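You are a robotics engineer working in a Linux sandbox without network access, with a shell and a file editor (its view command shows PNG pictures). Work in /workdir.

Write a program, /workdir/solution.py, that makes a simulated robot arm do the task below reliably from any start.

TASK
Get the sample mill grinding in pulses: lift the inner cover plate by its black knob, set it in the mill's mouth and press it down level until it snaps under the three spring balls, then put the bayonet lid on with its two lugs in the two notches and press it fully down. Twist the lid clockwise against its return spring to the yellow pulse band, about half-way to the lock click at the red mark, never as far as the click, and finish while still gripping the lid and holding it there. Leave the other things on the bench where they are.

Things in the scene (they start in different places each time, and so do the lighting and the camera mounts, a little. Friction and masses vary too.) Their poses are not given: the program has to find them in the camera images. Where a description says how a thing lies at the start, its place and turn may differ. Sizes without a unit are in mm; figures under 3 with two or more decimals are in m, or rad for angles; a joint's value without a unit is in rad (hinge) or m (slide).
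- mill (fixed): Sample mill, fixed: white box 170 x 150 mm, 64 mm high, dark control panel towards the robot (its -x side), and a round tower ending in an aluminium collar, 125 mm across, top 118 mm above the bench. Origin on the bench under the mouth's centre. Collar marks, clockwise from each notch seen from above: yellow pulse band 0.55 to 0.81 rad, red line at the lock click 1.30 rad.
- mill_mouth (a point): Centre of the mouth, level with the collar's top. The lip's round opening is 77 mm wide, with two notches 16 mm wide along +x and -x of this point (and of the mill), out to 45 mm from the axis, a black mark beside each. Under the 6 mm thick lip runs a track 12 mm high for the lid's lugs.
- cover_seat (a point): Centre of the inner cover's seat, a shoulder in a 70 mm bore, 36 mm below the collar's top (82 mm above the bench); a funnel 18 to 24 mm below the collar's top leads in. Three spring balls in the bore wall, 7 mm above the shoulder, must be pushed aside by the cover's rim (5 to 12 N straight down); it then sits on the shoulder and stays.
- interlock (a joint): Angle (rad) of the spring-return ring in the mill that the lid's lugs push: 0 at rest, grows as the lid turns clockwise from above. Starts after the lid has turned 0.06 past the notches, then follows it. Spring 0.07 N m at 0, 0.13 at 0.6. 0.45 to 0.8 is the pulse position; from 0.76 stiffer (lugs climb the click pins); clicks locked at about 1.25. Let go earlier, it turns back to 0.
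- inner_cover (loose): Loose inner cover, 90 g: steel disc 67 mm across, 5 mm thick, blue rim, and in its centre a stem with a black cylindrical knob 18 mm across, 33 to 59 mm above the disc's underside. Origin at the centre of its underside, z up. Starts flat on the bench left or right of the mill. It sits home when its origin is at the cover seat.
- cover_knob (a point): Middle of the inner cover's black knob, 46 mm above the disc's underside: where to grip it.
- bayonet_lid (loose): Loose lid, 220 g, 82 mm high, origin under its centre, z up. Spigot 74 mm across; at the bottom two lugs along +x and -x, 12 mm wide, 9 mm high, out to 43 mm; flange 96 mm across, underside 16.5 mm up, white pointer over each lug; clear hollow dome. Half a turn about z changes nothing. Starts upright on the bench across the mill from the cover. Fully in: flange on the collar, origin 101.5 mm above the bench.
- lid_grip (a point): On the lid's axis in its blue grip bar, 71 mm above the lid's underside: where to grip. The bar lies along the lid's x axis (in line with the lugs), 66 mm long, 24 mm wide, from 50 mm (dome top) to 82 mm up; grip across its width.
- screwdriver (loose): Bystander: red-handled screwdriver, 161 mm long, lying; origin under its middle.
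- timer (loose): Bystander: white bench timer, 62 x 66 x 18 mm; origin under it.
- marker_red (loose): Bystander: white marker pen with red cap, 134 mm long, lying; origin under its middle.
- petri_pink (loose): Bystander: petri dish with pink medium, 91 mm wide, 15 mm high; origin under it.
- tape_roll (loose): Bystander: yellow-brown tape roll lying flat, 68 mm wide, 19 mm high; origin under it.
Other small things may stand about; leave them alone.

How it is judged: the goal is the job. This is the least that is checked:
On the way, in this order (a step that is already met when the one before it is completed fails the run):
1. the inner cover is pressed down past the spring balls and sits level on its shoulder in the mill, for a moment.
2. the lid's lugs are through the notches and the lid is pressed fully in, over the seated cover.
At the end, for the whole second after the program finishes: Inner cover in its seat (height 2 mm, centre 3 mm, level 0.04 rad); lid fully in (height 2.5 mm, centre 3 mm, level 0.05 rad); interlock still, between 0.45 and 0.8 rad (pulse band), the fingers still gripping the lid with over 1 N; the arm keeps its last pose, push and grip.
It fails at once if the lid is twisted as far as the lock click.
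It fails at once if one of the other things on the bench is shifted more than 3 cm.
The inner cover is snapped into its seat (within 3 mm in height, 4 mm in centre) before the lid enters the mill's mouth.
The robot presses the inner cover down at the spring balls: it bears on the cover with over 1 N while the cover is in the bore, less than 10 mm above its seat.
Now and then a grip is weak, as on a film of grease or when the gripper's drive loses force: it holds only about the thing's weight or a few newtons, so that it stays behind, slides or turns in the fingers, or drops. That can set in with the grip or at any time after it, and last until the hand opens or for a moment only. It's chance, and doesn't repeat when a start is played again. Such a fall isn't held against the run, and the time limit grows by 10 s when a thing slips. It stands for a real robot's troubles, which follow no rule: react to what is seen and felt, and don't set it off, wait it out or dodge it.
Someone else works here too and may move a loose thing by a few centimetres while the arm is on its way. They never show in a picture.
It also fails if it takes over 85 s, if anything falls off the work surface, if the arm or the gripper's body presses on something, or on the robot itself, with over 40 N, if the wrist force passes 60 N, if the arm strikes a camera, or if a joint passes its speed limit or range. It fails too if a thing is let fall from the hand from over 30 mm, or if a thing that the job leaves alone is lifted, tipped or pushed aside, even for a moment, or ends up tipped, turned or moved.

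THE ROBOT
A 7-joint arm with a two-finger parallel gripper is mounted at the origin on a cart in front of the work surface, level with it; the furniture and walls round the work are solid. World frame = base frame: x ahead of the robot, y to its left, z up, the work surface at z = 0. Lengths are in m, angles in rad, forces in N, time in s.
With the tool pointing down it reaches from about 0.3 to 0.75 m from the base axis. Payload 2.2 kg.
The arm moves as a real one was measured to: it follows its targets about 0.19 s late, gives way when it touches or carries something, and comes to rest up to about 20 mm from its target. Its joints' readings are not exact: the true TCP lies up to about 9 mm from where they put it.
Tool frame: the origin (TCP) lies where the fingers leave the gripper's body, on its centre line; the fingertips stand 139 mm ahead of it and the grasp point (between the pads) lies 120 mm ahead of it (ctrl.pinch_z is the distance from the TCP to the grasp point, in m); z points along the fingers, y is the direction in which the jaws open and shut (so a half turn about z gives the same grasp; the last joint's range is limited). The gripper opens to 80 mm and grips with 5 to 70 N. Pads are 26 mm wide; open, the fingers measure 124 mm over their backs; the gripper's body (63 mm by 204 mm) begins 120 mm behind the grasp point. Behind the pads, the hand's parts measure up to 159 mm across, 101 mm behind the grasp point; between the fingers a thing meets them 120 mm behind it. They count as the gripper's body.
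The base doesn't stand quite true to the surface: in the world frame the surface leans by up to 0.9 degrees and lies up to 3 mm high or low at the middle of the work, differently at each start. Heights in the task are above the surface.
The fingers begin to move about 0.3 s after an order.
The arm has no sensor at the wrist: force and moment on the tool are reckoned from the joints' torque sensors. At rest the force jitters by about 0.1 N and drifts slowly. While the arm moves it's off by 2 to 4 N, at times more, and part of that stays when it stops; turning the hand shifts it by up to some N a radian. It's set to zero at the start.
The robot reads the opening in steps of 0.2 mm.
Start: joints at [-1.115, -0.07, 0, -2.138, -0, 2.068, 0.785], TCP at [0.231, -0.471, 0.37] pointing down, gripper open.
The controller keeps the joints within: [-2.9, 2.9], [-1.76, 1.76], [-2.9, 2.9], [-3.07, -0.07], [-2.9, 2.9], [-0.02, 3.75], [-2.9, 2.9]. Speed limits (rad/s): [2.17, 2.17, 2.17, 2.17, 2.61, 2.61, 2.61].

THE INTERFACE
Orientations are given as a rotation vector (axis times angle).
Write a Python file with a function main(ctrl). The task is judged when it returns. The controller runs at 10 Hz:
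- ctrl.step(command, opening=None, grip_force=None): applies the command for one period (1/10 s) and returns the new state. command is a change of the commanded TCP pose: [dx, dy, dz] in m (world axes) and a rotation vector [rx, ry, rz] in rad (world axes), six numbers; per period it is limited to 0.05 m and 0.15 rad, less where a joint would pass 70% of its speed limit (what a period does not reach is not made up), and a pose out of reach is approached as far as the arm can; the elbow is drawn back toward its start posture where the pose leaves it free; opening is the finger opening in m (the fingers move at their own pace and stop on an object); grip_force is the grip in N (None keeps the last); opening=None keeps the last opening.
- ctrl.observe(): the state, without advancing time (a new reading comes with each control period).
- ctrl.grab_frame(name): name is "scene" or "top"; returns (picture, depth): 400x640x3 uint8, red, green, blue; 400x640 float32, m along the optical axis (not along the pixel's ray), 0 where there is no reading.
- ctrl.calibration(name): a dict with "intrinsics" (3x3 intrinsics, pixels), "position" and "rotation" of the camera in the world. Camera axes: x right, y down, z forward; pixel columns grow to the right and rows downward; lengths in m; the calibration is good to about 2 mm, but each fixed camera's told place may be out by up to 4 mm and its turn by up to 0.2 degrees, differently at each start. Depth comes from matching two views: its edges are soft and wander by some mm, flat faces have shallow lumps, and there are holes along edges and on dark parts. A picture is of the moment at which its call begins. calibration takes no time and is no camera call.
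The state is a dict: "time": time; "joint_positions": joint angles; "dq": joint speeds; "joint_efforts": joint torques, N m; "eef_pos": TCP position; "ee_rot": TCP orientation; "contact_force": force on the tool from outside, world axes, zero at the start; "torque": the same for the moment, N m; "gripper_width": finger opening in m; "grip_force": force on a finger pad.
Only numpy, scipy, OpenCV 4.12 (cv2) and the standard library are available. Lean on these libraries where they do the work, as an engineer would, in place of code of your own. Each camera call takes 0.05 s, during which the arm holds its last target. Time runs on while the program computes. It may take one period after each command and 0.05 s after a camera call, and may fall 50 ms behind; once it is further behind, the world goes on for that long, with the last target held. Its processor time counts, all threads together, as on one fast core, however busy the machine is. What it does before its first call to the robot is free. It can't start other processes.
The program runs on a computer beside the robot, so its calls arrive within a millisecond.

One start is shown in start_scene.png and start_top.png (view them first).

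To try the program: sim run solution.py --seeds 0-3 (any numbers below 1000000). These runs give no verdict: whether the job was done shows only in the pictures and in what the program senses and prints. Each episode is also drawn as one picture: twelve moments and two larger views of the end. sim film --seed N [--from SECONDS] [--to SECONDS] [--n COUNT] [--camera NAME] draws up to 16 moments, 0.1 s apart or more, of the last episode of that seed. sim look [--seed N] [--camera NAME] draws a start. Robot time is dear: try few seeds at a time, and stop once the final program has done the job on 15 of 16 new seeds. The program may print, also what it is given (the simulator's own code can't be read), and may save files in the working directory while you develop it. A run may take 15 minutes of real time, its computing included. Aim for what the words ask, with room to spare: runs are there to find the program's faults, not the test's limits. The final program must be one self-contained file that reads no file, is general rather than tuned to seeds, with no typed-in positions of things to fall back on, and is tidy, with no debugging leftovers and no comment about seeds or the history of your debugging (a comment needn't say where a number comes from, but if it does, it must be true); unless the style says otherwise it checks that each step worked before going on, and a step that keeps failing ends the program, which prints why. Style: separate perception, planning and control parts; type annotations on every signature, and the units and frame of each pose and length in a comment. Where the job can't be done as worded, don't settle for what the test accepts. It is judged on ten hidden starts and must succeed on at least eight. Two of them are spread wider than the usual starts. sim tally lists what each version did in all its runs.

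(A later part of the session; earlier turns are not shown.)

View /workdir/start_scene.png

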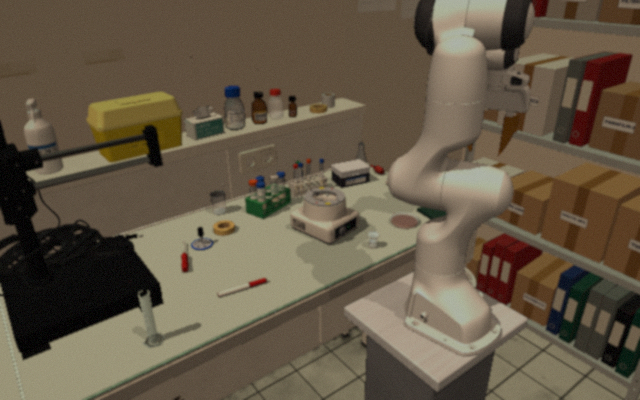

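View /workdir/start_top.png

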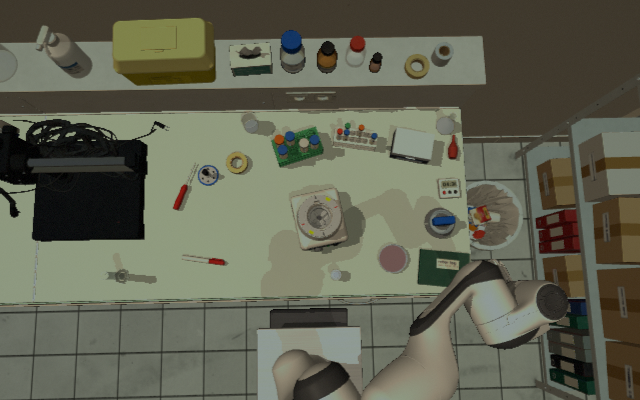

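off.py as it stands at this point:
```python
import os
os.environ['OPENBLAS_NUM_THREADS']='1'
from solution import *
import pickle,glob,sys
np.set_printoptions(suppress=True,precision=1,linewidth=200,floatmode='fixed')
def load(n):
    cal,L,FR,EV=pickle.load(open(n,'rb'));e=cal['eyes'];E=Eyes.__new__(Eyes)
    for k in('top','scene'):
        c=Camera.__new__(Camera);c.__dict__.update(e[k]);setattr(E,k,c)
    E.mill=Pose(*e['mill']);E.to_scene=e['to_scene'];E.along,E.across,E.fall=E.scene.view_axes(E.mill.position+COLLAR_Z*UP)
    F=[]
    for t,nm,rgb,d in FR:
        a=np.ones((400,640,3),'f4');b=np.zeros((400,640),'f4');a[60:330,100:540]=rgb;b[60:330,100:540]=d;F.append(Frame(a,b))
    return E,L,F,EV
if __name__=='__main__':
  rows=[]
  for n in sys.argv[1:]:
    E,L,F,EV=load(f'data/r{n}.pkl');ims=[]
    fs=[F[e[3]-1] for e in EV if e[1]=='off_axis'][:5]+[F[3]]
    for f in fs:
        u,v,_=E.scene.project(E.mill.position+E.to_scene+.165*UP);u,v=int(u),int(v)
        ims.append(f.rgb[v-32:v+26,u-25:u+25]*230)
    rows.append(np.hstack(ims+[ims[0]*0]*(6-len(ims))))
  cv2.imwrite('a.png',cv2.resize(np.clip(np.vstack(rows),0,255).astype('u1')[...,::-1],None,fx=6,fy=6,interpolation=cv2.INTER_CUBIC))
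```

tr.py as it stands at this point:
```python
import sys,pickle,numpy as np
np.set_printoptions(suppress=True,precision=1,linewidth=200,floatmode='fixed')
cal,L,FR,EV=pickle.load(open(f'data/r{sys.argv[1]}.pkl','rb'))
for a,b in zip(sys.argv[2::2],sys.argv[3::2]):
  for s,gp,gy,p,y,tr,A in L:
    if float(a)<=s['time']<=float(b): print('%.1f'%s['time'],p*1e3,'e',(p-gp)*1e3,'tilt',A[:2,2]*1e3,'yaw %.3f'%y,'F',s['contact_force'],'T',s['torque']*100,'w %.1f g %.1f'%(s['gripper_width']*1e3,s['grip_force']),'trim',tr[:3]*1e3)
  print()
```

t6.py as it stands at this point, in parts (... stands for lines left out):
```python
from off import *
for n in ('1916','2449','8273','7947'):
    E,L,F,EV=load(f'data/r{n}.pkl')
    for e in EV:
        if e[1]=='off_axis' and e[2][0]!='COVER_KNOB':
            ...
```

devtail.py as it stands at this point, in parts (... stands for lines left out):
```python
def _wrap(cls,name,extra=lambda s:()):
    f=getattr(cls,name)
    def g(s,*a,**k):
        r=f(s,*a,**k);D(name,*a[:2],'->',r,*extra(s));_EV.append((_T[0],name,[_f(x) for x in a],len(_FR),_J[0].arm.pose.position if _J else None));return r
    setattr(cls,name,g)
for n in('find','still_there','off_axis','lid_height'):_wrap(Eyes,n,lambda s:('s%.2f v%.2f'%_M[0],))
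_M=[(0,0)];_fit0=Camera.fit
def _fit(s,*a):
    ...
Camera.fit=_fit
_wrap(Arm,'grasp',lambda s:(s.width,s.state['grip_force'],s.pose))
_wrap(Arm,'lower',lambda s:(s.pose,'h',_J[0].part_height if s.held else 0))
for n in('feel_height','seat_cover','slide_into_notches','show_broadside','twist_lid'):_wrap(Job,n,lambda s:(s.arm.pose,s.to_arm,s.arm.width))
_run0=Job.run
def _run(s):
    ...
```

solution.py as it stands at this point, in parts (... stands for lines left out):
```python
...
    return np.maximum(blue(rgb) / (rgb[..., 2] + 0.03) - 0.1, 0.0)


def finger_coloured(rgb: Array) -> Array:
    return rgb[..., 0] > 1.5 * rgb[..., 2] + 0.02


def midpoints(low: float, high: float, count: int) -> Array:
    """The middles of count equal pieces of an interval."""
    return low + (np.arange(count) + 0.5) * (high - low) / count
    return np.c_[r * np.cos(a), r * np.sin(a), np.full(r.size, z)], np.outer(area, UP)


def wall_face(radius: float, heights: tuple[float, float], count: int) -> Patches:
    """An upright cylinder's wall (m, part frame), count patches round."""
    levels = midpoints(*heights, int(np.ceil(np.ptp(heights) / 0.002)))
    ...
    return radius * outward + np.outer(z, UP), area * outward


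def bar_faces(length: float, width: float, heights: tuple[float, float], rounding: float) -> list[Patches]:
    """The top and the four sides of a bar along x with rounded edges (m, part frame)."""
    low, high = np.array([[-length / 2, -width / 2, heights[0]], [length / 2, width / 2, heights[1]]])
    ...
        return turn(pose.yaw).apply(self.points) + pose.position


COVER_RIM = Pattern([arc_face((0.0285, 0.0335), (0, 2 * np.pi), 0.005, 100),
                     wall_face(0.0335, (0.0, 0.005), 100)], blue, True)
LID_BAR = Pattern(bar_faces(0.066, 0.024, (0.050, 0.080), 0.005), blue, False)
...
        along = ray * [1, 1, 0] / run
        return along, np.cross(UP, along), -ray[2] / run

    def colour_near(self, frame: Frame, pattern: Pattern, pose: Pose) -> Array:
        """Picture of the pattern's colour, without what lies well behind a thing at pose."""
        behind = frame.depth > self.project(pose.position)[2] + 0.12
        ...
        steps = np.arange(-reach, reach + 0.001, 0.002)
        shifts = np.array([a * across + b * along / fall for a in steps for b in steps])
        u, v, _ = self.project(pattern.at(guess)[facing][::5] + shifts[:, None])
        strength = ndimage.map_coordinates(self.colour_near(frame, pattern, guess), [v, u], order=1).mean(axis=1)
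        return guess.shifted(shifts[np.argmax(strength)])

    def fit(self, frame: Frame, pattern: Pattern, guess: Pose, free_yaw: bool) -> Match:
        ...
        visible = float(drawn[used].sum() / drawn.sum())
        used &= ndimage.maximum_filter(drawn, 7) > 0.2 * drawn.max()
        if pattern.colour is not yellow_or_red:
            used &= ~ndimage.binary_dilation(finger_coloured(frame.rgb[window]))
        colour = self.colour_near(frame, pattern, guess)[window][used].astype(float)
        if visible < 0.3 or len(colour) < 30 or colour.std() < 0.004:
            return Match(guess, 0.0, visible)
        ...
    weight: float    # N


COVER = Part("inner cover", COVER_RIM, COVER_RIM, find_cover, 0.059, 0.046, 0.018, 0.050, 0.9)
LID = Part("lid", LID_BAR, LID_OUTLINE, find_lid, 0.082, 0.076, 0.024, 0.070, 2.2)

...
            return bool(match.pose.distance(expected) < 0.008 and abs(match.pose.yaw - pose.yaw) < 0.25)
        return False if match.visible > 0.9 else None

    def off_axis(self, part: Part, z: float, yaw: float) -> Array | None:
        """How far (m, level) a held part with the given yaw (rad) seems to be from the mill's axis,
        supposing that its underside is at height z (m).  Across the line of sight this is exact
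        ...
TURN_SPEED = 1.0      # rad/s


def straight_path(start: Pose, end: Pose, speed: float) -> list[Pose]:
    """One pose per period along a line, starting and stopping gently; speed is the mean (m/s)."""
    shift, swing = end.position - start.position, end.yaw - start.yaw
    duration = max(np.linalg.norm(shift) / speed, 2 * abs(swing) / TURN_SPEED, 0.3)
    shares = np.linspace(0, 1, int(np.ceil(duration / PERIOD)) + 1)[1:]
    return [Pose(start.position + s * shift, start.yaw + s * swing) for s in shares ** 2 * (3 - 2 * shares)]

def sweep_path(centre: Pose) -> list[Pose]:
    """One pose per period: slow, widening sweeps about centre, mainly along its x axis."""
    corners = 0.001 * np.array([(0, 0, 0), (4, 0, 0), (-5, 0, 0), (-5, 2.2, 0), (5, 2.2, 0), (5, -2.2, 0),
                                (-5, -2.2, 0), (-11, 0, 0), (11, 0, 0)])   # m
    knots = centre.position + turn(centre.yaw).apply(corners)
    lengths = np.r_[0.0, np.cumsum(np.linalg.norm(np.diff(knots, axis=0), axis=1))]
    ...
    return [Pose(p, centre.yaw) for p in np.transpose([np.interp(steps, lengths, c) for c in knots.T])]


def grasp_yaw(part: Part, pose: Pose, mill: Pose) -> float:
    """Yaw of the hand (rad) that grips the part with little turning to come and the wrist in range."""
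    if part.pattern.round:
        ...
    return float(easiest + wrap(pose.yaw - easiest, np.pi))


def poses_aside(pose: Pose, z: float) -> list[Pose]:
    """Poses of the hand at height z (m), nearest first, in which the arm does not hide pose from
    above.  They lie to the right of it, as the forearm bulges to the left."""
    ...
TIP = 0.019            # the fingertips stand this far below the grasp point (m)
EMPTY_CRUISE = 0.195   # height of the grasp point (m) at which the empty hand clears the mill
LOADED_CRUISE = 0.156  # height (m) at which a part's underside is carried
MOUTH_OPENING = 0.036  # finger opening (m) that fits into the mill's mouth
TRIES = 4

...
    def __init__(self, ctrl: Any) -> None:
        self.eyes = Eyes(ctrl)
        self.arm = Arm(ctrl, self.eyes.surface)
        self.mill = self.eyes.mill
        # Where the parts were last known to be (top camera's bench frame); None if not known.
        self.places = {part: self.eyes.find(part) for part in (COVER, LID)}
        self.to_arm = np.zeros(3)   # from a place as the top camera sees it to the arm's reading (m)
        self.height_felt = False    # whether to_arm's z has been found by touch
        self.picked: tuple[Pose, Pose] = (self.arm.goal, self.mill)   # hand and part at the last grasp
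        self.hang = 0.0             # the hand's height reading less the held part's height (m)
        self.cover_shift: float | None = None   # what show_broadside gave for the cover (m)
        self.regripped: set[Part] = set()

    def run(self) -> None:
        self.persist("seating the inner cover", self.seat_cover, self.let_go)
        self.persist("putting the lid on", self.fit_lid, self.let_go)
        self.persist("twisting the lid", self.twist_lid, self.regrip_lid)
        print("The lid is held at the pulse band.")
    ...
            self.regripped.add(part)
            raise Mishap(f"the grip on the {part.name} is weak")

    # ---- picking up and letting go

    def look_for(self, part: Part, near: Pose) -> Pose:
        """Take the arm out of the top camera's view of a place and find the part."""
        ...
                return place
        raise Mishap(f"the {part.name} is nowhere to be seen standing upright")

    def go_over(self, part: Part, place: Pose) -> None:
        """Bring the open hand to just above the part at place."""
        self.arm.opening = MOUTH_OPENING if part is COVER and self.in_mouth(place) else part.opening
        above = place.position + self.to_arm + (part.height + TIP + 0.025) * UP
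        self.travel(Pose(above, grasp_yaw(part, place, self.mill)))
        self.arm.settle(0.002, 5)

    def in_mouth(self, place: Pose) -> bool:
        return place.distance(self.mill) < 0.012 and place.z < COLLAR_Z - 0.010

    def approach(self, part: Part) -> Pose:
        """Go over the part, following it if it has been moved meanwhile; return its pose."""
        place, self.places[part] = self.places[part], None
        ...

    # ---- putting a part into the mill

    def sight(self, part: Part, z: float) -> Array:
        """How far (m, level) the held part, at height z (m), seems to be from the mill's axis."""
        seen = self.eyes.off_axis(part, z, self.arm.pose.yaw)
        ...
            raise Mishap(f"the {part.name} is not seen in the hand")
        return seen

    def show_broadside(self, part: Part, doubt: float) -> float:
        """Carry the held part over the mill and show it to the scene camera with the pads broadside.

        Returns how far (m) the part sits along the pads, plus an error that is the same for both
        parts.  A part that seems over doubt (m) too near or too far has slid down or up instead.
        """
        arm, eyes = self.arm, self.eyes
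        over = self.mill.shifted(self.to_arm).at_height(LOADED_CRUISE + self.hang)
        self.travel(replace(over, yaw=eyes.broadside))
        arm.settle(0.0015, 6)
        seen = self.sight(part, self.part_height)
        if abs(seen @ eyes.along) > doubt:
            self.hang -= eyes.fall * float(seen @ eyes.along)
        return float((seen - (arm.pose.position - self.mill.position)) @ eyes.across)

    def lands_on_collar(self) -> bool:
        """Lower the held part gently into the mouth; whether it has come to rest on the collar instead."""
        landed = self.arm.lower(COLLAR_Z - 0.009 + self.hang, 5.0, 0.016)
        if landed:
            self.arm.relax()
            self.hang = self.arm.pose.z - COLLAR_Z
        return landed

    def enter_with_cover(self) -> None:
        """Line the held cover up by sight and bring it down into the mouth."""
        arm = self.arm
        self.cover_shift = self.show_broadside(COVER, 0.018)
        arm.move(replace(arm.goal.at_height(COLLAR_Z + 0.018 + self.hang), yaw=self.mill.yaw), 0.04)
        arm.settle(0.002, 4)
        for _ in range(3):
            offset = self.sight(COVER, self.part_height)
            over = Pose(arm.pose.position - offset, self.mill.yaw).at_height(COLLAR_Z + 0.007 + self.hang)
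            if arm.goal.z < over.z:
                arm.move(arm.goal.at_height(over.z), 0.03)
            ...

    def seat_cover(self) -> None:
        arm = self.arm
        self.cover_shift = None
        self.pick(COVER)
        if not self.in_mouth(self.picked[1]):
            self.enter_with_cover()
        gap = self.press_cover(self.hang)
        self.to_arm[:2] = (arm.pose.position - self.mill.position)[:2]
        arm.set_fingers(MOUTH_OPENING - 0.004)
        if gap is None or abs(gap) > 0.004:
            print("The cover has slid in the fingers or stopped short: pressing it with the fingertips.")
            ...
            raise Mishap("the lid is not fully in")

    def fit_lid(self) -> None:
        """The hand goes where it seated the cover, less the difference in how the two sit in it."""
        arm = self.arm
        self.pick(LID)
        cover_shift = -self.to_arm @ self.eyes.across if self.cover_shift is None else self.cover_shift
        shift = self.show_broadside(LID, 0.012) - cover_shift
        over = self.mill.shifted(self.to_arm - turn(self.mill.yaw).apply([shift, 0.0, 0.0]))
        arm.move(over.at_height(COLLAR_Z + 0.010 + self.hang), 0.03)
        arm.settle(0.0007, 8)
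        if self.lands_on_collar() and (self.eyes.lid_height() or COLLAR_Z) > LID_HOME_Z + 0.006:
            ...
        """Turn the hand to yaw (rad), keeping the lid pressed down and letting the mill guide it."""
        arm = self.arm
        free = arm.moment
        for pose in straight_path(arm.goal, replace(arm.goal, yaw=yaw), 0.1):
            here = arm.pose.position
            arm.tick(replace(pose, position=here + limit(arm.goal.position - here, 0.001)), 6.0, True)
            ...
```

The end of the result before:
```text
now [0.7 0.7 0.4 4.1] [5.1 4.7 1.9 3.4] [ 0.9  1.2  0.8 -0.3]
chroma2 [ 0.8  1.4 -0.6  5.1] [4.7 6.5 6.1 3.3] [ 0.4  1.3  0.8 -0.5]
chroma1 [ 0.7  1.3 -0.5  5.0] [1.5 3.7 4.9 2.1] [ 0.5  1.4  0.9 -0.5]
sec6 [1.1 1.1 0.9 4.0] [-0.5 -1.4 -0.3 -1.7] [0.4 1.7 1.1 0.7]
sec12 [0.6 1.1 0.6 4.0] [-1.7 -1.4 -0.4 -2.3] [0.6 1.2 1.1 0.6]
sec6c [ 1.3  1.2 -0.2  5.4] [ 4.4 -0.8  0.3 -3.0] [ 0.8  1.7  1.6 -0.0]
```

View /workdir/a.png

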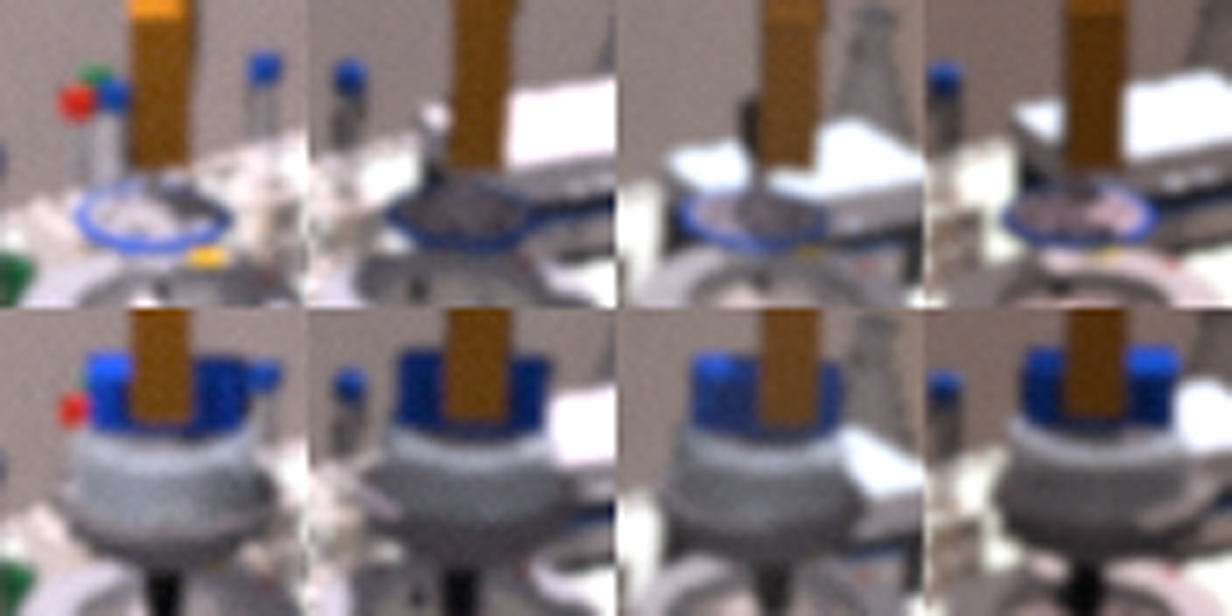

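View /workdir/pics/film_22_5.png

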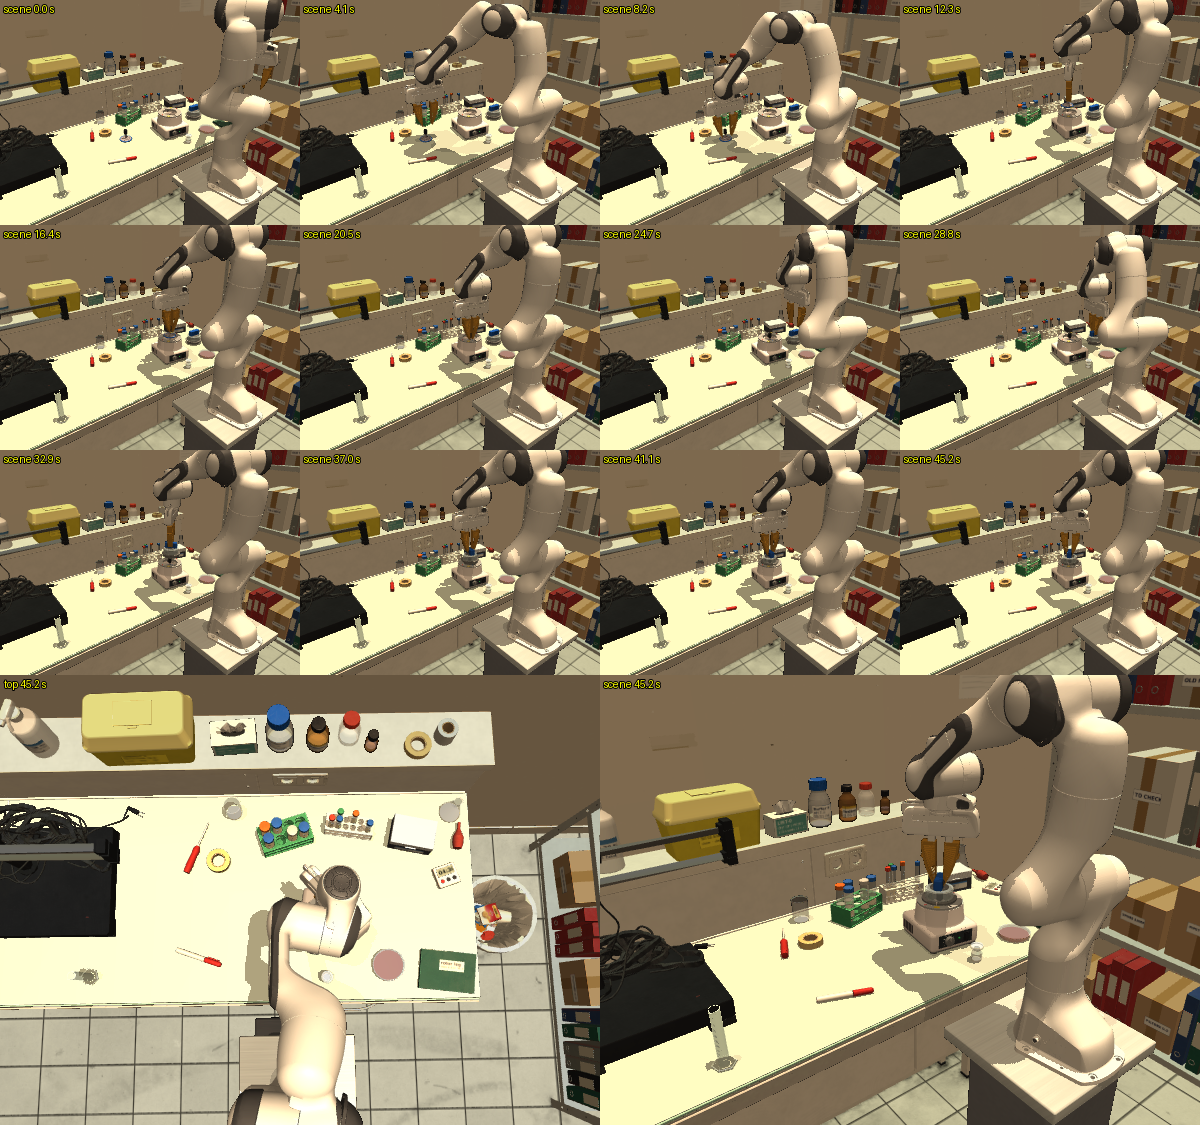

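```bash
cd /workdir; cat > t8.py <<'E'
from off import *
def sectors(n,dz,col):
    f=[]
    for P,N in (arc_face((0.0285, 0.0335), (0, 2 * np.pi), 0.005, 100),wall_face(0.0335, (0.0, 0.005), 100)):
        k=((np.arctan2(P[:,1],P[:,0])%(2*np.pi))/(2*np.pi)*n).astype(int)
        f+=[(P[k==i]+dz*UP,N[k==i]) for i in range(n)]
    return Pattern(f,col,True)
def orange(rgb): return (rgb[...,0]-rgb[...,2])/(rgb[...,0]+.03)
for n in sys.argv[1:]:
    E,L,F,EV=load(f'data/r{n}.pkl');ev=[e for e in EV if e[1]=='off_axis'];x=turn(E.mill.yaw).apply([1,0,0])
    t=[e for e in EV if e[1]=='lower' and e[2][1]=='21.0000'][0][0];seat=[l[3] for l in L if l[0]['time']>t+.25][0]
    home=ev[-1][4]
    def look(e,part):
        f=F[e[3]-1];E.scene.grab=lambda k:f;z=float(e[2][1]);o=E.off_axis(part,z,float(e[2][2]))
        a=np.arange(-.04,.0401,.001);c=E.mill.position+E.to_scene+(z+part.grip_height)*UP
        u,v,_=E.scene.project(c+a[:,None,None]*E.across+np.arange(.03,.056,.003)[:,None]*UP)
        pr=ndimage.map_coordinates(orange(f.rgb),[v,u],order=1).mean(1);w=np.clip((pr-np.percentile(pr,25))/(pr.max()-np.percentile(pr,25)),.3,.7)-.3
        fi=w@a/w.sum();return o@E.across,fi,fi-(e[4]-E.mill.position)@E.across,w.sum()/.4/1e3
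    el=[e for e in ev if e[2][0]=='lid'][0];l=look(el,LID)
    for k in(1,6,8,12):
        c=look(ev[0],replace(COVER,pattern_in_hand=sectors(k,0,blue)))
        print(n,k,np.array(c)*1e3,np.array(l)*1e3,'err %.1f'%(((home-seat)@x-(c[0]-c[1]-l[0]+l[1]))*1e3))
E
python3 t8.py 2449 8273 7947 8211; python3 tr.py 8211 12.6 13.5 31.6 32.5
```

```text
2449 1 [ 4.2  0.2  0.9 25.5] [-1.4  0.6  1.0 24.6] err 0.7
2449 6 [ 3.9  0.2  0.9 25.5] [-1.4  0.6  1.0 24.6] err 1.0
2449 8 [ 4.2  0.2  0.9 25.5] [-1.4  0.6  1.0 24.6] err 0.7
2449 12 [ 4.3  0.2  0.9 25.5] [-1.4  0.6  1.0 24.6] err 0.6
8273 1 [ 0.1 -4.4 -3.7 23.1] [-0.7 -1.9 -3.3 24.4] err 0.3
8273 6 [-0.3 -4.4 -3.7 23.1] [-0.7 -1.9 -3.3 24.4] err 0.7
8273 8 [-0.0 -4.4 -3.7 23.1] [-0.7 -1.9 -3.3 24.4] err 0.5
8273 12 [-0.2 -4.4 -3.7 23.1] [-0.7 -1.9 -3.3 24.4] err 0.7
7947 1 [ 9.9 -3.6 -2.9 24.8] [ 7.0 -2.9 -3.2 25.5] err 0.7
7947 6 [ 9.3 -3.6 -2.9 24.8] [ 7.0 -2.9 -3.2 25.5] err 1.3
7947 8 [ 9.5 -3.6 -2.9 24.8] [ 7.0 -2.9 -3.2 25.5] err 1.1
7947 12 [ 9.7 -3.6 -2.9 24.8] [ 7.0 -2.9 -3.2 25.5] err 0.9
8211 1 [ 2.9 -2.3 -1.8 24.0] [-4.3 -2.4 -1.2 22.8] err 3.5
8211 6 [ 3.0 -2.3 -1.8 24.0] [-4.3 -2.4 -1.2 22.8] err 3.4
8211 8 [ 3.4 -2.3 -1.8 24.0] [-4.3 -2.4 -1.2 22.8] err 3.1
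8211 12 [ 3.1 -2.3 -1.8 24.0] [-4.3 -2.4 -1.2 22.8] err 3.3
12.7 [461.5 -85.7 208.5] e [-0.3  2.1  0.9] tilt [-0.5  4.5] yaw 0.855 F [-0.8 -6.2 -0.8] T [-206.8   33.1  135.6] w 14.6 g 50.0 trim [-0.1  2.2 -1.1]
12.8 [461.5 -85.6 208.5] e [-0.3  2.2  0.9] tilt [-0.6  3.9] yaw 0.863 F [-1.2 -6.2 -1.1] T [-205.4   37.4  135.9] w 14.6 g 50.0 trim [-0.1  2.1 -1.2]
12.8 [461.4 -86.1 208.6] e [-0.5  1.6  0.9] tilt [-0.7  2.7] yaw 0.866 F [-1.3 -6.1 -0.8] T [-200.5   49.5  133.3] w 14.6 g 50.0 trim [-0.1  1.9 -1.3]
12.9 [461.2 -87.0 208.7] e [-0.6  0.8  1.0] tilt [-0.8  1.3] yaw 0.864 F [-1.0 -6.0 -0.8] T [-198.9   36.1  128.9] w 14.6 g 50.0 trim [-0.0  1.8 -1.4]
13.1 [461.1 -87.8 208.7] e [-0.8 -0.0  1.1] tilt [-0.9  0.2] yaw 0.863 F [-1.0 -5.9 -0.9] T [-195.1   34.1  126.4] w 14.6 g 50.0 trim [ 0.0  1.7 -1.5]
13.3 [460.7 -88.9 208.4] e [-1.1 -1.2  0.9] tilt [-1.9 -1.1] yaw 0.865 F [-0.8 -6.4 -1.2] T [-208.5   22.2  134.2] w 14.6 g 50.0 trim [ 0.1  1.7 -1.6]
13.4 [460.7 -88.9 208.3] e [-1.1 -1.1  1.2] tilt [-2.1 -1.2] yaw 0.863 F [-0.9 -6.4 -1.3] T [-209.8   25.7  137.9] w 14.6 g 50.0 trim [ 0.1  1.7 -1.6]
13.5 [460.5 -88.5 208.0] e [-1.4 -0.7  1.5] tilt [-2.5 -0.8] yaw 0.847 F [-1.1 -6.4 -1.7] T [-210.5   19.5  137.0] w 14.6 g 50.0 trim [ 0.1  1.7 -1.6]

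31.6 [459.4 -90.8 238.1] e [-0.5 -3.6  0.9] tilt [ 0.1 -5.9] yaw 0.866 F [-1.4 -6.9 -1.2] T [-217.6   60.0  141.6] w 21.9 g 50.0 trim [ 0.6  0.1 -1.9]
31.8 [459.3 -90.1 237.8] e [-0.6 -2.9  0.7] tilt [-0.4 -5.3] yaw 0.867 F [-1.5 -6.7 -1.6] T [-218.5   52.6  145.0] w 21.9 g 50.0 trim [ 0.6  0.4 -1.9]
31.9 [459.5 -89.2 237.9] e [-0.5 -2.1  0.7] tilt [-0.0 -4.3] yaw 0.868 F [-1.2 -6.9 -1.3] T [-220.2   52.1  146.1] w 21.9 g 50.0 trim [ 0.7  0.6 -2.0]
31.9 [459.6 -88.5 237.9] e [-0.3 -1.3  0.8] tilt [ 0.3 -3.5] yaw 0.868 F [-1.3 -6.9 -1.4] T [-217.0   49.7  144.0] w 21.9 g 50.0 trim [ 0.7  0.8 -2.1]
32.0 [459.8 -87.9 238.0] e [-0.2 -0.7  0.8] tilt [ 0.5 -2.8] yaw 0.865 F [-1.1 -7.0 -1.2] T [-227.3   51.4  149.9] w 21.9 g 50.0 trim [ 0.8  0.9 -2.2]
32.1 [459.8 -87.7 238.1] e [-0.1 -0.5  0.9] tilt [ 0.9 -1.6] yaw 0.865 F [-1.3 -7.2 -1.1] T [-232.0   54.9  153.0] w 21.9 g 50.0 trim [ 0.8  0.9 -2.2]
32.4 [459.8 -87.7 238.2] e [-0.1 -0.6  1.2] tilt [1.6 0.3] yaw 0.865 F [-1.4 -7.4 -1.2] T [-232.4   49.7  152.5] w 21.9 g 50.0 trim [ 0.8  0.9 -2.3]
32.5 [459.9 -87.2 238.1] e [-0.2 -0.0  1.7] tilt [1.4 0.3] yaw 0.859 F [-1.3 -7.3 -1.1] T [-233.4   64.1  156.1] w 21.9 g 50.0 trim [ 0.8  0.9 -2.3]
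```

```bash
cd /workdir; python3 - <<'E'
s=open('solution.py').read()
def rep(a,b,n=1):
    global s
    assert s.count(a)==n,(a,s.count(a));s=s.replace(a,b)
def cut(a,b,new):
    global s
    i=s.index(a);j=s.index(b,i);s=s[:i]+new+s[j:]
cut("def finger_coloured","def midpoints",'''def orange_in_any_light(rgb: Array) -> Array:
    """The fingers' colour."""
    return (rgb[..., 0] - rgb[..., 2]) / (rgb[..., 0] + 0.03)


''')
rep("binary_dilation(finger_coloured(frame.rgb[window]))","binary_dilation(orange_in_any_light(frame.rgb[window]) > 0.35)")
cut("def wall_face","def bar_faces",'''def wall_face(radius: float, angles: tuple[float, float], height: float, count: int) -> Patches:
    """A piece of an upright cylinder's wall from z = 0 up (m, rad; part frame), count patches long."""
    z, a = (g.ravel() for g in np.meshgrid(midpoints(0.0, height, 3), midpoints(*angles, count)))
    outward = np.c_[np.cos(a), np.sin(a), np.zeros(a.size)]
    return radius * outward + np.outer(z, UP), outward * radius * np.ptp(angles) * height / a.size


def rim_faces(sectors: int) -> list[Patches]:
    """The top and the side of the cover's blue rim, each cut into sectors."""
    edges = np.linspace(0, 2 * np.pi, sectors + 1)
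    return [face for angles in zip(edges, edges[1:])
            for face in (arc_face((0.0285, 0.0335), angles, 0.005, 96 // sectors),
                         wall_face(0.0335, angles, 0.005, 96 // sectors))]


''')
cut("COVER_RIM =","LID_BAR =",'''COVER_RIM = Pattern(rim_faces(1), blue, True)
# The rim in pieces, for when the hand's shadow falls across it.
COVER_SECTORS = Pattern(rim_faces(6), blue, True)
''')
rep("COVER_RIM, COVER_RIM,","COVER_RIM, COVER_SECTORS,")
cut("    def colour_near","    def seek",'''    def colour_near(self, frame: Frame, colour: Callable[[Array], Array], point: Array) -> Array:
        """Picture of a colour's strength, without what lies well behind a point (m, bench frame)."""
        behind = frame.depth > self.project(point)[2] + 0.12
        return colour(frame.rgb) * (1 - cv2.erode(behind.astype(np.uint8), None))

''')
rep("        strength = ndimage.map_coordinates(self.colour_near(frame, pattern, guess), [v, u], order=1).mean(axis=1)\n","        colour = self.colour_near(frame, pattern.colour, guess.position)\n        strength = ndimage.map_coordinates(colour, [v, u], order=1).mean(axis=1)\n")
rep("self.colour_near(frame, pattern, guess)[window]","self.colour_near(frame, pattern.colour, guess.position)[window]")
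cut("    def off_axis(","\n\n# ------",'''    def side_view(self) -> Frame:
        return self.scene.grab(3)

    def off_axis(self, frame: Frame, part: Part, z: float, yaw: float) -> Array | None:
        """How far (m, level) a held part with the given yaw (rad) seems to be from the mill's axis,
        supposing that its underside is at height z (m).  Across the line of sight this is good
        to about a millimetre; along it, it is only as good as z."""
        pattern = part.pattern_in_hand
        centred = Pose(self.mill.position + self.to_scene + z * UP, yaw)
        match = self.scene.fit(frame, pattern, self.scene.seek(frame, pattern, centred, 0.028), False)
        return match.pose.position - centred.position if match.score > 0.6 else None

    def fingers_across(self, frame: Frame, z: float) -> float | None:
        """How far (m) across the line of sight the hand is from the mill's axis, with its grasp
        point at height z (m) and its yaw broadside, so that the fingers show as one stripe."""
        step = 0.001
        offsets, heights = np.arange(-0.040, 0.0405, step), z + np.arange(0.030, 0.056, 0.003)
        axis = self.mill.position + self.to_scene
        u, v, _ = self.scene.project(axis + offsets[:, None, None] * self.across + heights[:, None] * UP)
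        colour = orange_in_any_light(frame.rgb)
        profile = ndimage.map_coordinates(colour, [v, u], order=1).mean(axis=1)
        ground = np.percentile(profile, 25)
        stripe = np.clip(((profile - ground) / (profile.max() - ground + 1e-6) - 0.3) / 0.4, 0.0, 1.0)
        labels, _ = ndimage.label(stripe > 0)
        stripe *= labels == labels[np.argmax(ndimage.uniform_filter1d(stripe, 21))]
        if profile.max() - ground < 0.15 or not 0.018 < stripe.sum() * step < 0.034:
            return None
        return float(stripe @ offsets / stripe.sum())

    def lid_height(self) -> float | None:
        """Height (m) of the lid's underside, if it is seen on the mill's axis, lugs at the notches."""
        offset = self.off_axis(self.side_view(), LID, LID_HOME_Z, self.mill.yaw)
        if offset is None or abs(offset @ self.across) > 0.008:
            return None
        return LID_HOME_Z + self.fall * float(offset @ self.along)
''')
rep("max(np.linalg.norm(shift) / speed, 2 * abs(swing) / TURN_SPEED, 0.3)","max(np.linalg.norm(shift) / speed, abs(swing) / turn_speed, 0.3)")
rep('''def straight_path(start: Pose, end: Pose, speed: float) -> list[Pose]:
    """One pose per period along a line, starting and stopping gently; speed is the mean (m/s)."""''','''def straight_path(start: Pose, end: Pose, speed: float, turn_speed: float = 0.7) -> list[Pose]:
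    """One pose per period along a line, starting and stopping gently.  Speeds are means (m/s, rad/s)."""''')
rep("replace(arm.goal, yaw=yaw), 0.1)","replace(arm.goal, yaw=yaw), 0.1, 0.45)")
rep("(4, 0, 0), (-5, 0, 0), (-5, 2.2, 0), (5, 2.2, 0), (5, -2.2, 0),\n                                (-5, -2.2, 0),","(5.5, 0, 0), (-6, 0, 0), (-6, 2.2, 0), (6, 2.2, 0),\n                                (6, -2.2, 0), (-6, -2.2, 0),")
cut("def grasp_yaw","def poses_aside",'''def bar_grasp_yaw(lid: Pose) -> float:
    """Yaw of the hand (rad) across the lid's bar, with little turning to come and the wrist in range."""
    easiest = np.arctan2(lid.position[1], lid.position[0]) / 2 + 0.5
    return float(easiest + wrap(lid.yaw - easiest, np.pi))


''')
rep('''        self.cover_shift: float | None = None   # what show_broadside gave for the cover (m)
''','')
rep('''    def run(self) -> None:
''','''    def run(self) -> None:
        self.persist("finding the fingers in the scene camera", self.sight_fingers, self.let_go)
''')
rep('''    # ---- picking up and letting go
''','''    def sight_fingers(self) -> None:
        """Show the empty hand over the mill to learn its error across the scene camera's view."""
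        arm, eyes = self.arm, self.eyes
        arm.opening = COVER.opening
        self.travel(Pose(self.mill.position + EMPTY_CRUISE * UP, eyes.broadside))
        arm.settle(0.002, 4)
        seen = eyes.fingers_across(eyes.side_view(), arm.pose.z)
        if seen is None:
            raise Mishap("the fingers are not seen over the mill")
        self.to_arm = eyes.across * ((arm.pose.position - self.mill.position) @ eyes.across - seen)

    # ---- picking up and letting go
''')
cut("    def go_over","        self.arm.settle(0.002, 5)",'''    def go_over(self, part: Part, place: Pose) -> None:
        """Bring the open hand to just above the part at place.  The knob is taken with the pads
        broadside: across the view the hand's error is known, and along it the jaws centre the knob."""
        if part is LID:
            self.arm.opening, yaw = part.opening, bar_grasp_yaw(place)
        elif self.in_mouth(place):
            self.arm.opening, yaw = MOUTH_OPENING, self.mill.yaw
        else:
            self.arm.opening, yaw = part.opening, self.eyes.broadside
        self.travel(Pose(place.position + self.to_arm + (part.height + TIP + 0.025) * UP, yaw))
''')
cut("    def sight(self","    def lands_on",'''    def show_broadside(self, part: Part, doubt: float) -> float:
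        """Carry the held part over the mill and show it to the scene camera with the pads broadside.

        Returns how far (m) the part sits from the middle of the pads, along the hand's x axis.
        A part that seems more than doubt (m) too near or too far has slid down or up instead.
        """
        arm, eyes = self.arm, self.eyes
        over = self.mill.shifted(self.to_arm).at_height(LOADED_CRUISE + self.hang)
        self.travel(replace(over, yaw=eyes.broadside))
        arm.settle(0.002, 5)
        frame = eyes.side_view()
        seen = eyes.off_axis(frame, part, self.part_height, eyes.broadside)
        fingers = eyes.fingers_across(frame, arm.pose.z)
        if seen is None or fingers is None:
            raise Mishap(f"the {part.name} is not seen in the hand")
        if abs(seen @ eyes.along) > doubt:
            self.hang -= eyes.fall * float(seen @ eyes.along)
        return float(seen @ eyes.across - fingers)

''')
rep('''    def enter_with_cover(self) -> None:
        """Line the held cover up by sight and bring it down into the mouth."""
        arm = self.arm
        self.cover_shift = self.show_broadside(COVER, 0.018)
''','''    def enter_with_cover(self) -> None:
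        """From over the mill, line the held cover up by sight and bring it down into the mouth."""
        arm, eyes = self.arm, self.eyes
''')
rep('''            offset = self.sight(COVER, self.part_height)
''','''            offset = eyes.off_axis(eyes.side_view(), COVER, self.part_height, self.mill.yaw)
            if offset is None:
                raise Mishap("the inner cover is not seen in the hand")
''')
rep('''        self.cover_shift = None
        self.pick(COVER)
        if not self.in_mouth(self.picked[1]):
''','''        self.pick(COVER)
        shift = 0.0
        if not self.in_mouth(self.picked[1]):
            shift = self.show_broadside(COVER, 0.018)
''')
rep("        self.to_arm[:2] = (arm.pose.position - self.mill.position)[:2]\n","        self.to_arm[:2] = (arm.pose.position + shift * self.notch_axis - self.mill.position)[:2]\n")
rep("        self.mill = self.eyes.mill\n","        self.mill = self.eyes.mill\n        self.notch_axis = turn(self.mill.yaw).apply([1.0, 0.0, 0.0])   # unit vector, bench frame\n")
cut('        """The hand goes where','        arm.move(over.at_height(COLLAR_Z + 0.010','''        """Seating the cover has shown where the mill's axis is; the lid is brought on to that."""
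        arm = self.arm
        self.pick(LID)
        shift = self.show_broadside(LID, 0.012)
        over = self.mill.shifted(self.to_arm - shift * self.notch_axis)
''')
rep("MOUTH_OPENING - 0.004","MOUTH_OPENING");rep("MOUTH_OPENING = 0.036","MOUTH_OPENING = 0.034")
open('solution.py','w').write(s)
t=open('devtail.py').read()
t=t.replace("'lid_height'","'lid_height','fingers_across'").replace("'show_broadside',","'show_broadside','sight_fingers',").replace("r=f(s,*a,**k);","r=f(s,*a,**k);a=[x for x in a if not isinstance(x,Frame)];")
open('devtail.py','w').write(t)
E
cat solution.py devtail.py > dev.py; sim run dev.py --seeds 4-9 | grep -v 'find \|fingers_across'
```

```text
seed 4: ran (48.05 s)
  peaks (forces smoothed over 0.04 s; joint_speed as a share of its limit): {'wrist_N': 19.12, 'joint_speed': 0.52}
  printed:
    0.0 mill [497.3 -144.7 0.0]@-0.299 [6.9 -0.0 0.0]
    4.0 sight_fingers -> None [496.9 -144.6 196.2]@0.850 [2.0 2.3 -0.0] 0.0501
    6.6 still_there inner cover [507.8 -407.8 0.0]@0.000 -> None s0.00 v0.04
    15.4 lower 0.0060 4.0000 -> True [510.4 -405.8 28.5]@0.852 h 0
    15.8 feel_height [507.9 -407.8 0.0]@0.000 -> None [511.0 -406.7 29.8]@0.853 [2.0 2.3 5.8] 0.0501
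    15.8 lower 0.0598 5.0000 -> False [511.0 -406.7 29.8]@0.853 h 0
    17.8 grasp inner cover -> None 0.0146 50.0000 [510.3 -405.5 52.1]@0.852
    20.9 off_axis inner cover 0.1562 -> [-6.0 4.9 0.0] s0.96 v1.00
    20.9 show_broadside inner cover 0.0180 -> 0.0008 [498.8 -143.2 208.3]@0.852 [2.0 2.3 5.8] 0.0146
    23.0 off_axis inner cover 0.1362 -> [-5.8 3.6 0.0] s0.95 v1.00
    25.4 lower 0.1611 5.0000 -> False [504.8 -146.0 160.6]@-0.300 h 0.1085
    27.9 lower 0.1261 21.0000 -> True [504.6 -146.0 132.7]@-0.299 h 0.0806
    29.4 seat_cover -> None [506.7 -147.7 180.1]@-0.300 [8.8 -1.7 5.1] 0.0341
    31.8 still_there lid [560.5 125.5 0.0]@2.687 -> True s0.95 v1.00
    33.1 lower 0.0891 5.0000 -> False [569.4 122.7 88.6]@-0.452 h 0
    34.8 grasp lid -> None 0.0219 49.9913 [570.0 123.6 81.2]@-0.454
    38.5 off_axis lid 0.1562 -> [-2.2 0.9 0.0] s0.90 v1.00
    38.5 show_broadside lid 0.0120 -> -0.0024 [505.8 -144.8 237.4]@0.850 [8.8 -1.7 5.1] 0.0219
    42.6 lower 0.1902 5.0000 -> False [507.9 -147.6 189.4]@-0.300 h 0.1082
    43.8 lower 0.1707 12.0000 -> True [508.3 -147.2 181.5]@-0.299 h 0.1002
    44.1 off_axis lid 0.1015 -> [3.3 -0.8 0.0] s0.91 v1.00
    44.1 lid_height -> 0.1029 s0.91 v1.00
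    46.8 twist_lid -> None [508.4 -149.2 181.6]@-0.973 [8.8 -1.7 5.1] 0.0219
    The lid is held at the pulse band.
    data/r7947.pkl
seed 5: ran (48.9 s)
  peaks (forces smoothed over 0.04 s; joint_speed as a share of its limit): {'wrist_N': 19.79, 'joint_speed': 0.49}
  printed:
    0.0 mill [461.8 -87.7 0.0]@-0.156 [8.0 0.2 0.0]
    4.0 sight_fingers -> None [461.4 -87.7 196.5]@0.862 [0.9 1.1 -0.0] 0.0501
    6.9 still_there inner cover [531.5 156.1 0.0]@0.000 -> True s0.87 v1.00
    9.4 lower 0.0060 4.0000 -> True [533.8 157.7 28.4]@0.868 h 0
    9.7 feel_height [531.5 156.1 0.0]@0.000 -> None [534.5 158.4 29.8]@0.866 [0.9 1.1 5.8] 0.0501
    9.7 lower 0.0598 5.0000 -> False [534.5 158.4 29.8]@0.866 h 0
    11.6 grasp inner cover -> None 0.0146 50.0001 [533.3 157.7 51.7]@0.865
    14.7 off_axis inner cover 0.1558 -> [-2.7 6.0 0.0] s0.95 v1.00
    14.7 show_broadside inner cover 0.0180 -> 0.0039 [461.4 -86.2 207.4]@0.865 [0.9 1.1 5.8] 0.0146
    16.8 off_axis inner cover 0.1358 -> [-1.7 2.3 0.0] s0.95 v1.00
    19.1 lower 0.1607 5.0000 -> False [462.3 -88.3 160.2]@-0.156 h 0.1086
    21.6 lower 0.1257 21.0000 -> True [462.0 -87.2 132.1]@-0.155 h 0.0804
    23.1 seat_cover -> None [464.8 -86.9 180.8]@-0.155 [4.4 -0.2 4.6] 0.0341
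    26.6 still_there lid [503.7 -317.2 0.0]@1.479 -> True s0.95 v0.86
    28.1 lower 0.0886 5.0000 -> False [507.8 -316.9 84.8]@1.479 h 0
    29.8 grasp lid -> None 0.0219 49.8966 [509.5 -316.8 81.2]@1.479
    29.9 GRIPFORCE 27.9119 0.0219
    30.0 GRIPFORCE 13.0763 0.0230
    While putting the lid on: the grip on the lid is weak.
    30.5 GRIPFORCE 50.0290 0.0211
    31.3 lower 0.0692 6.0000 -> True [509.6 -316.8 81.9]@1.479 h 0.0007
    33.7 still_there lid [503.7 -317.2 0.0]@1.479 -> True s0.94 v0.87
    35.1 lower 0.0886 5.0000 -> False [507.6 -317.9 88.6]@1.477 h 0
    36.7 grasp lid -> None 0.0211 49.9992 [508.4 -317.5 81.2]@1.479
    39.9 off_axis lid 0.1563 -> [0.1 -0.9 0.0] s0.92 v1.00
    39.9 show_broadside lid 0.0120 -> -0.0021 [466.3 -89.2 237.5]@0.867 [4.4 -0.2 4.6] 0.0211
    43.5 lower 0.1902 5.0000 -> False [468.2 -88.7 189.6]@-0.156 h 0.1083
    44.6 lower 0.1707 12.0000 -> True [469.1 -88.9 181.8]@-0.156 h 0.1005
    45.0 off_axis lid 0.1015 -> [7.2 -2.7 0.0] s0.94 v1.00
    45.0 lid_height -> 0.1049 s0.94 v1.00
    47.6 twist_lid -> None [468.6 -90.4 182.1]@-0.835 [4.4 -0.2 4.6] 0.0211
    The lid is held at the pulse band.
    data/r8211.pkl
seed 6: ran (52.8 s)
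  peaks (forces smoothed over 0.04 s; joint_speed as a share of its limit): {'wrist_N': 18.32, 'joint_speed': 0.4}
  printed:
    0.0 mill [509.1 -81.1 0.0]@-0.088 [3.4 1.9 0.0]
    4.0 sight_fingers -> None [509.1 -80.8 196.5]@0.884 [0.7 0.8 -0.0] 0.0501
    6.9 still_there inner cover [642.8 165.2 0.0]@0.000 -> True s0.93 v1.00
    9.4 lower 0.0060 4.0000 -> True [643.9 166.6 26.7]@0.890 h 0
    9.7 feel_height [642.8 165.2 0.0]@0.000 -> None [644.7 166.6 27.9]@0.886 [0.7 0.8 3.9] 0.0501
    9.7 lower 0.0579 5.0000 -> False [644.7 166.6 27.9]@0.886 h 0
    11.7 grasp inner cover -> None 0.0146 50.0000 [643.8 166.5 50.0]@0.887
    14.9 off_axis inner cover 0.1559 -> [2.6 3.3 0.0] s0.94 v1.00
    14.9 show_broadside inner cover 0.0180 -> 0.0040 [508.8 -79.4 205.9]@0.885 [0.7 0.8 3.9] 0.0146
    16.6 off_axis inner cover 0.1361 -> [3.0 -2.1 0.0] s0.96 v1.00
    19.0 lower 0.1590 5.0000 -> False [505.4 -79.8 158.4]@-0.087 h 0.1084
    21.5 lower 0.1240 21.0000 -> True [506.8 -79.4 129.7]@-0.088 h 0.0797
    23.0 seat_cover -> None [509.5 -79.0 180.2]@-0.087 [2.3 1.2 2.2] 0.0341
    25.6 still_there lid [474.9 -422.2 0.0]@2.872 -> None s0.00 v0.00
    31.4 lower 0.0862 5.0000 -> False [477.7 -419.9 82.9]@-0.269 h 0
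    33.5 grasp lid -> None 0.0219 49.9539 [477.9 -421.3 78.7]@-0.269
    37.0 off_axis lid 0.1564 -> [-0.9 0.3 0.0] s0.91 v1.00
    37.0 show_broadside lid 0.0120 -> -0.0005 [510.2 -81.6 235.2]@0.887 [2.3 1.2 2.2] 0.0219
    40.3 lower 0.1877 5.0000 -> False [511.6 -79.9 187.1]@-0.088 h 0.1084
    41.4 lower 0.1682 12.0000 -> True [511.9 -79.8 179.4]@-0.088 h 0.1007
    41.7 off_axis lid 0.1015 -> [4.3 -2.1 0.0] s0.91 v1.00
    41.7 lid_height -> 0.1037 s0.91 v1.00
    While twisting the lid: the lid will not turn.
    47.2 grasp lid -> None 0.0219 30.6999 [512.1 -80.4 179.7]@-0.088
    48.5 lower 0.1677 12.0000 -> True [511.6 -80.2 170.7]@-0.088 h 0.0926
    48.9 off_axis lid 0.1015 -> [2.8 -0.6 0.0] s0.92 v1.00
    48.9 lid_height -> 0.1027 s0.92 v1.00
    51.5 twist_lid -> None [511.9 -80.3 171.8]@-0.762 [2.3 1.2 2.2] 0.0223
    The lid is held at the pulse band.
    data/r3699.pkl
seed 7: ran (41.8 s)
  peaks (forces smoothed over 0.04 s; joint_speed as a share of its limit): {'wrist_N': 20.13, 'joint_speed': 0.5}
  printed:
    0.0 mill [516.3 -36.5 0.0]@-0.190 [-3.3 -1.9 0.0]
    4.0 sight_fingers -> None [516.3 -37.7 196.8]@0.938 [-0.9 -1.2 0.0] 0.0501
    6.9 still_there inner cover [519.9 -263.2 0.0]@0.000 -> True s0.91 v1.00
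    9.5 lower 0.0060 4.0000 -> True [519.6 -264.6 28.8]@0.943 h 0
    9.8 feel_height [519.9 -263.2 0.0]@0.000 -> None [520.6 -265.1 30.1]@0.943 [-0.9 -1.2 6.1] 0.0501
    9.8 lower 0.0601 5.0000 -> False [520.6 -265.1 30.1]@0.943 h 0
    11.8 grasp inner cover -> None 0.0146 50.0000 [519.7 -263.7 52.2]@0.942
    14.9 off_axis inner cover 0.1560 -> [-2.6 -1.2 0.0] s0.91 v1.00
    14.9 show_broadside inner cover 0.0180 -> -0.0015 [514.9 -38.6 208.2]@0.943 [-0.9 -1.2 6.1] 0.0146
    16.9 off_axis inner cover 0.1360 -> [-4.5 1.1 0.0] s0.97 v1.00
    19.3 lower 0.1612 5.0000 -> False [519.5 -38.6 160.4]@-0.191 h 0.1083
    21.8 lower 0.1262 21.0000 -> True [518.1 -38.1 133.0]@-0.190 h 0.0809
    23.3 seat_cover -> None [520.5 -39.2 179.9]@-0.191 [1.1 -1.4 5.8] 0.0341
    25.5 still_there lid [537.4 142.1 0.0]@2.839 -> True s0.97 v1.00
    26.9 lower 0.0898 5.0000 -> False [538.6 140.3 88.9]@-0.301 h 0
    28.7 grasp lid -> None 0.0211 50.0010 [538.9 140.6 81.7]@-0.304
    32.3 off_axis lid 0.1558 -> [-1.5 2.4 0.0] s0.90 v1.00
    32.3 show_broadside lid 0.0120 -> -0.0006 [517.6 -36.5 237.4]@0.940 [1.1 -1.4 5.8] 0.0211
    36.5 lower 0.1907 5.0000 -> False [517.9 -38.1 189.7]@-0.191 h 0.1081
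    37.5 lower 0.1712 12.0000 -> True [518.2 -37.9 182.4]@-0.191 h 0.1007
    37.9 off_axis lid 0.1015 -> [5.2 -1.2 0.0] s0.91 v1.00
    37.9 lid_height -> 0.1038 s0.91 v1.00
    40.5 twist_lid -> None [517.7 -37.8 181.4]@-0.866 [1.1 -1.4 5.8] 0.0214
    The lid is held at the pulse band.
    data/r2885.pkl
seed 8: ran (29.85 s)
  peaks (forces smoothed over 0.04 s; joint_speed as a share of its limit): {'wrist_N': 1.96, 'joint_speed': 0.23}; upsets: ['inner_cover was moved 16 mm at 8.8 s']
  printed:
    0.0 mill [491.3 -31.7 0.0]@0.200 [6.7 0.0 0.0]
    4.0 sight_fingers -> None [490.9 -33.1 196.3]@0.924 [1.4 1.8 -0.0] 0.0501
    10.3 still_there inner cover [509.2 252.7 0.0]@0.000 -> False s0.87 v1.00
    While seating the inner cover: the inner cover is nowhere to be seen standing upright.
    While seating the inner cover: the inner cover is nowhere to be seen standing upright.
    While seating the inner cover: the inner cover is nowhere to be seen standing upright.
    While seating the inner cover: the inner cover is nowhere to be seen standing upright.
    Giving up: seating the inner cover has failed 4 times.
    data/r5050.pkl
seed 9: ran (44.15 s)
  peaks (forces smoothed over 0.04 s; joint_speed as a share of its limit): {'wrist_N': 22.34, 'joint_speed': 0.38}; upsets: ['inner_cover was moved 22 mm at 5.3 s']
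  printed:
    0.0 mill [536.5 -82.4 0.0]@0.195 [-6.4 1.1 0.0]
    4.0 sight_fingers -> None [535.8 -84.8 195.4]@0.899 [-1.9 -2.4 0.0] 0.0501
    6.9 still_there inner cover [409.5 155.0 0.0]@0.000 -> False s0.92 v1.00
    12.2 still_there inner cover [390.4 144.2 0.0]@0.000 -> True s0.91 v1.00
    14.7 lower 0.0060 4.0000 -> True [389.7 142.3 27.5]@0.903 h 0
    14.9 feel_height [390.4 144.2 0.0]@0.000 -> None [390.5 142.6 28.6]@0.903 [-1.9 -2.4 4.6] 0.0501
    14.9 lower 0.0586 5.0000 -> False [390.5 142.6 28.6]@0.903 h 0
    16.9 grasp inner cover -> None 0.0146 50.0000 [389.5 141.4 50.8]@0.903
    19.9 off_axis inner cover 0.1561 -> [-1.1 4.8 0.0] s0.94 v1.00
    19.9 show_broadside inner cover 0.0180 -> 0.0037 [533.9 -83.5 206.8]@0.904 [-1.9 -2.4 4.6] 0.0146
    21.3 off_axis inner cover 0.1355 -> [-3.1 2.2 0.0] s0.96 v1.00
    23.6 lower 0.1598 5.0000 -> False [535.8 -87.5 159.2]@0.195 h 0.1084
    26.1 lower 0.1248 21.0000 -> True [532.3 -84.8 133.2]@0.195 h 0.0824
    27.6 seat_cover -> None [536.2 -83.1 180.4]@0.195 [-0.2 -1.5 5.7] 0.0341
    29.8 still_there lid [491.8 -280.9 0.0]@3.064 -> True s0.98 v1.00
    31.2 lower 0.0897 5.0000 -> False [491.3 -282.1 85.5]@-0.078 h 0
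    32.9 grasp lid -> None 0.0219 49.8900 [493.3 -281.8 82.2]@-0.078
    35.9 off_axis lid 0.1563 -> [0.1 -2.7 0.0] s0.93 v1.00
    35.9 show_broadside lid 0.0120 -> -0.0015 [535.8 -85.4 238.5]@0.898 [-0.2 -1.5 5.7] 0.0219
    38.8 lower 0.1912 5.0000 -> False [537.6 -83.6 190.8]@0.194 h 0.1086
    39.9 lower 0.1717 12.0000 -> True [537.7 -83.5 183.2]@0.195 h 0.1010
    40.2 off_axis lid 0.1015 -> [3.6 -3.1 0.0] s0.88 v1.00
    40.2 lid_height -> 0.1036 s0.88 v1.00
    42.9 twist_lid -> None [537.8 -85.2 183.5]@-0.481 [-0.2 -1.5 5.7] 0.0219
    The lid is held at the pulse band.
    data/r0338.pkl
seed 4 drawn, picture: /workdir/pics/film_28_4.png
seed 5 drawn, picture: /workdir/pics/film_28_5.png
seed 6 drawn, picture: /workdir/pics/film_28_6.png
seed 7 drawn, picture: /workdir/pics/film_28_7.png
seed 8 drawn, picture: /workdir/pics/film_28_8.png
seed 9 drawn, picture: /workdir/pics/film_28_9.png
6 run
```

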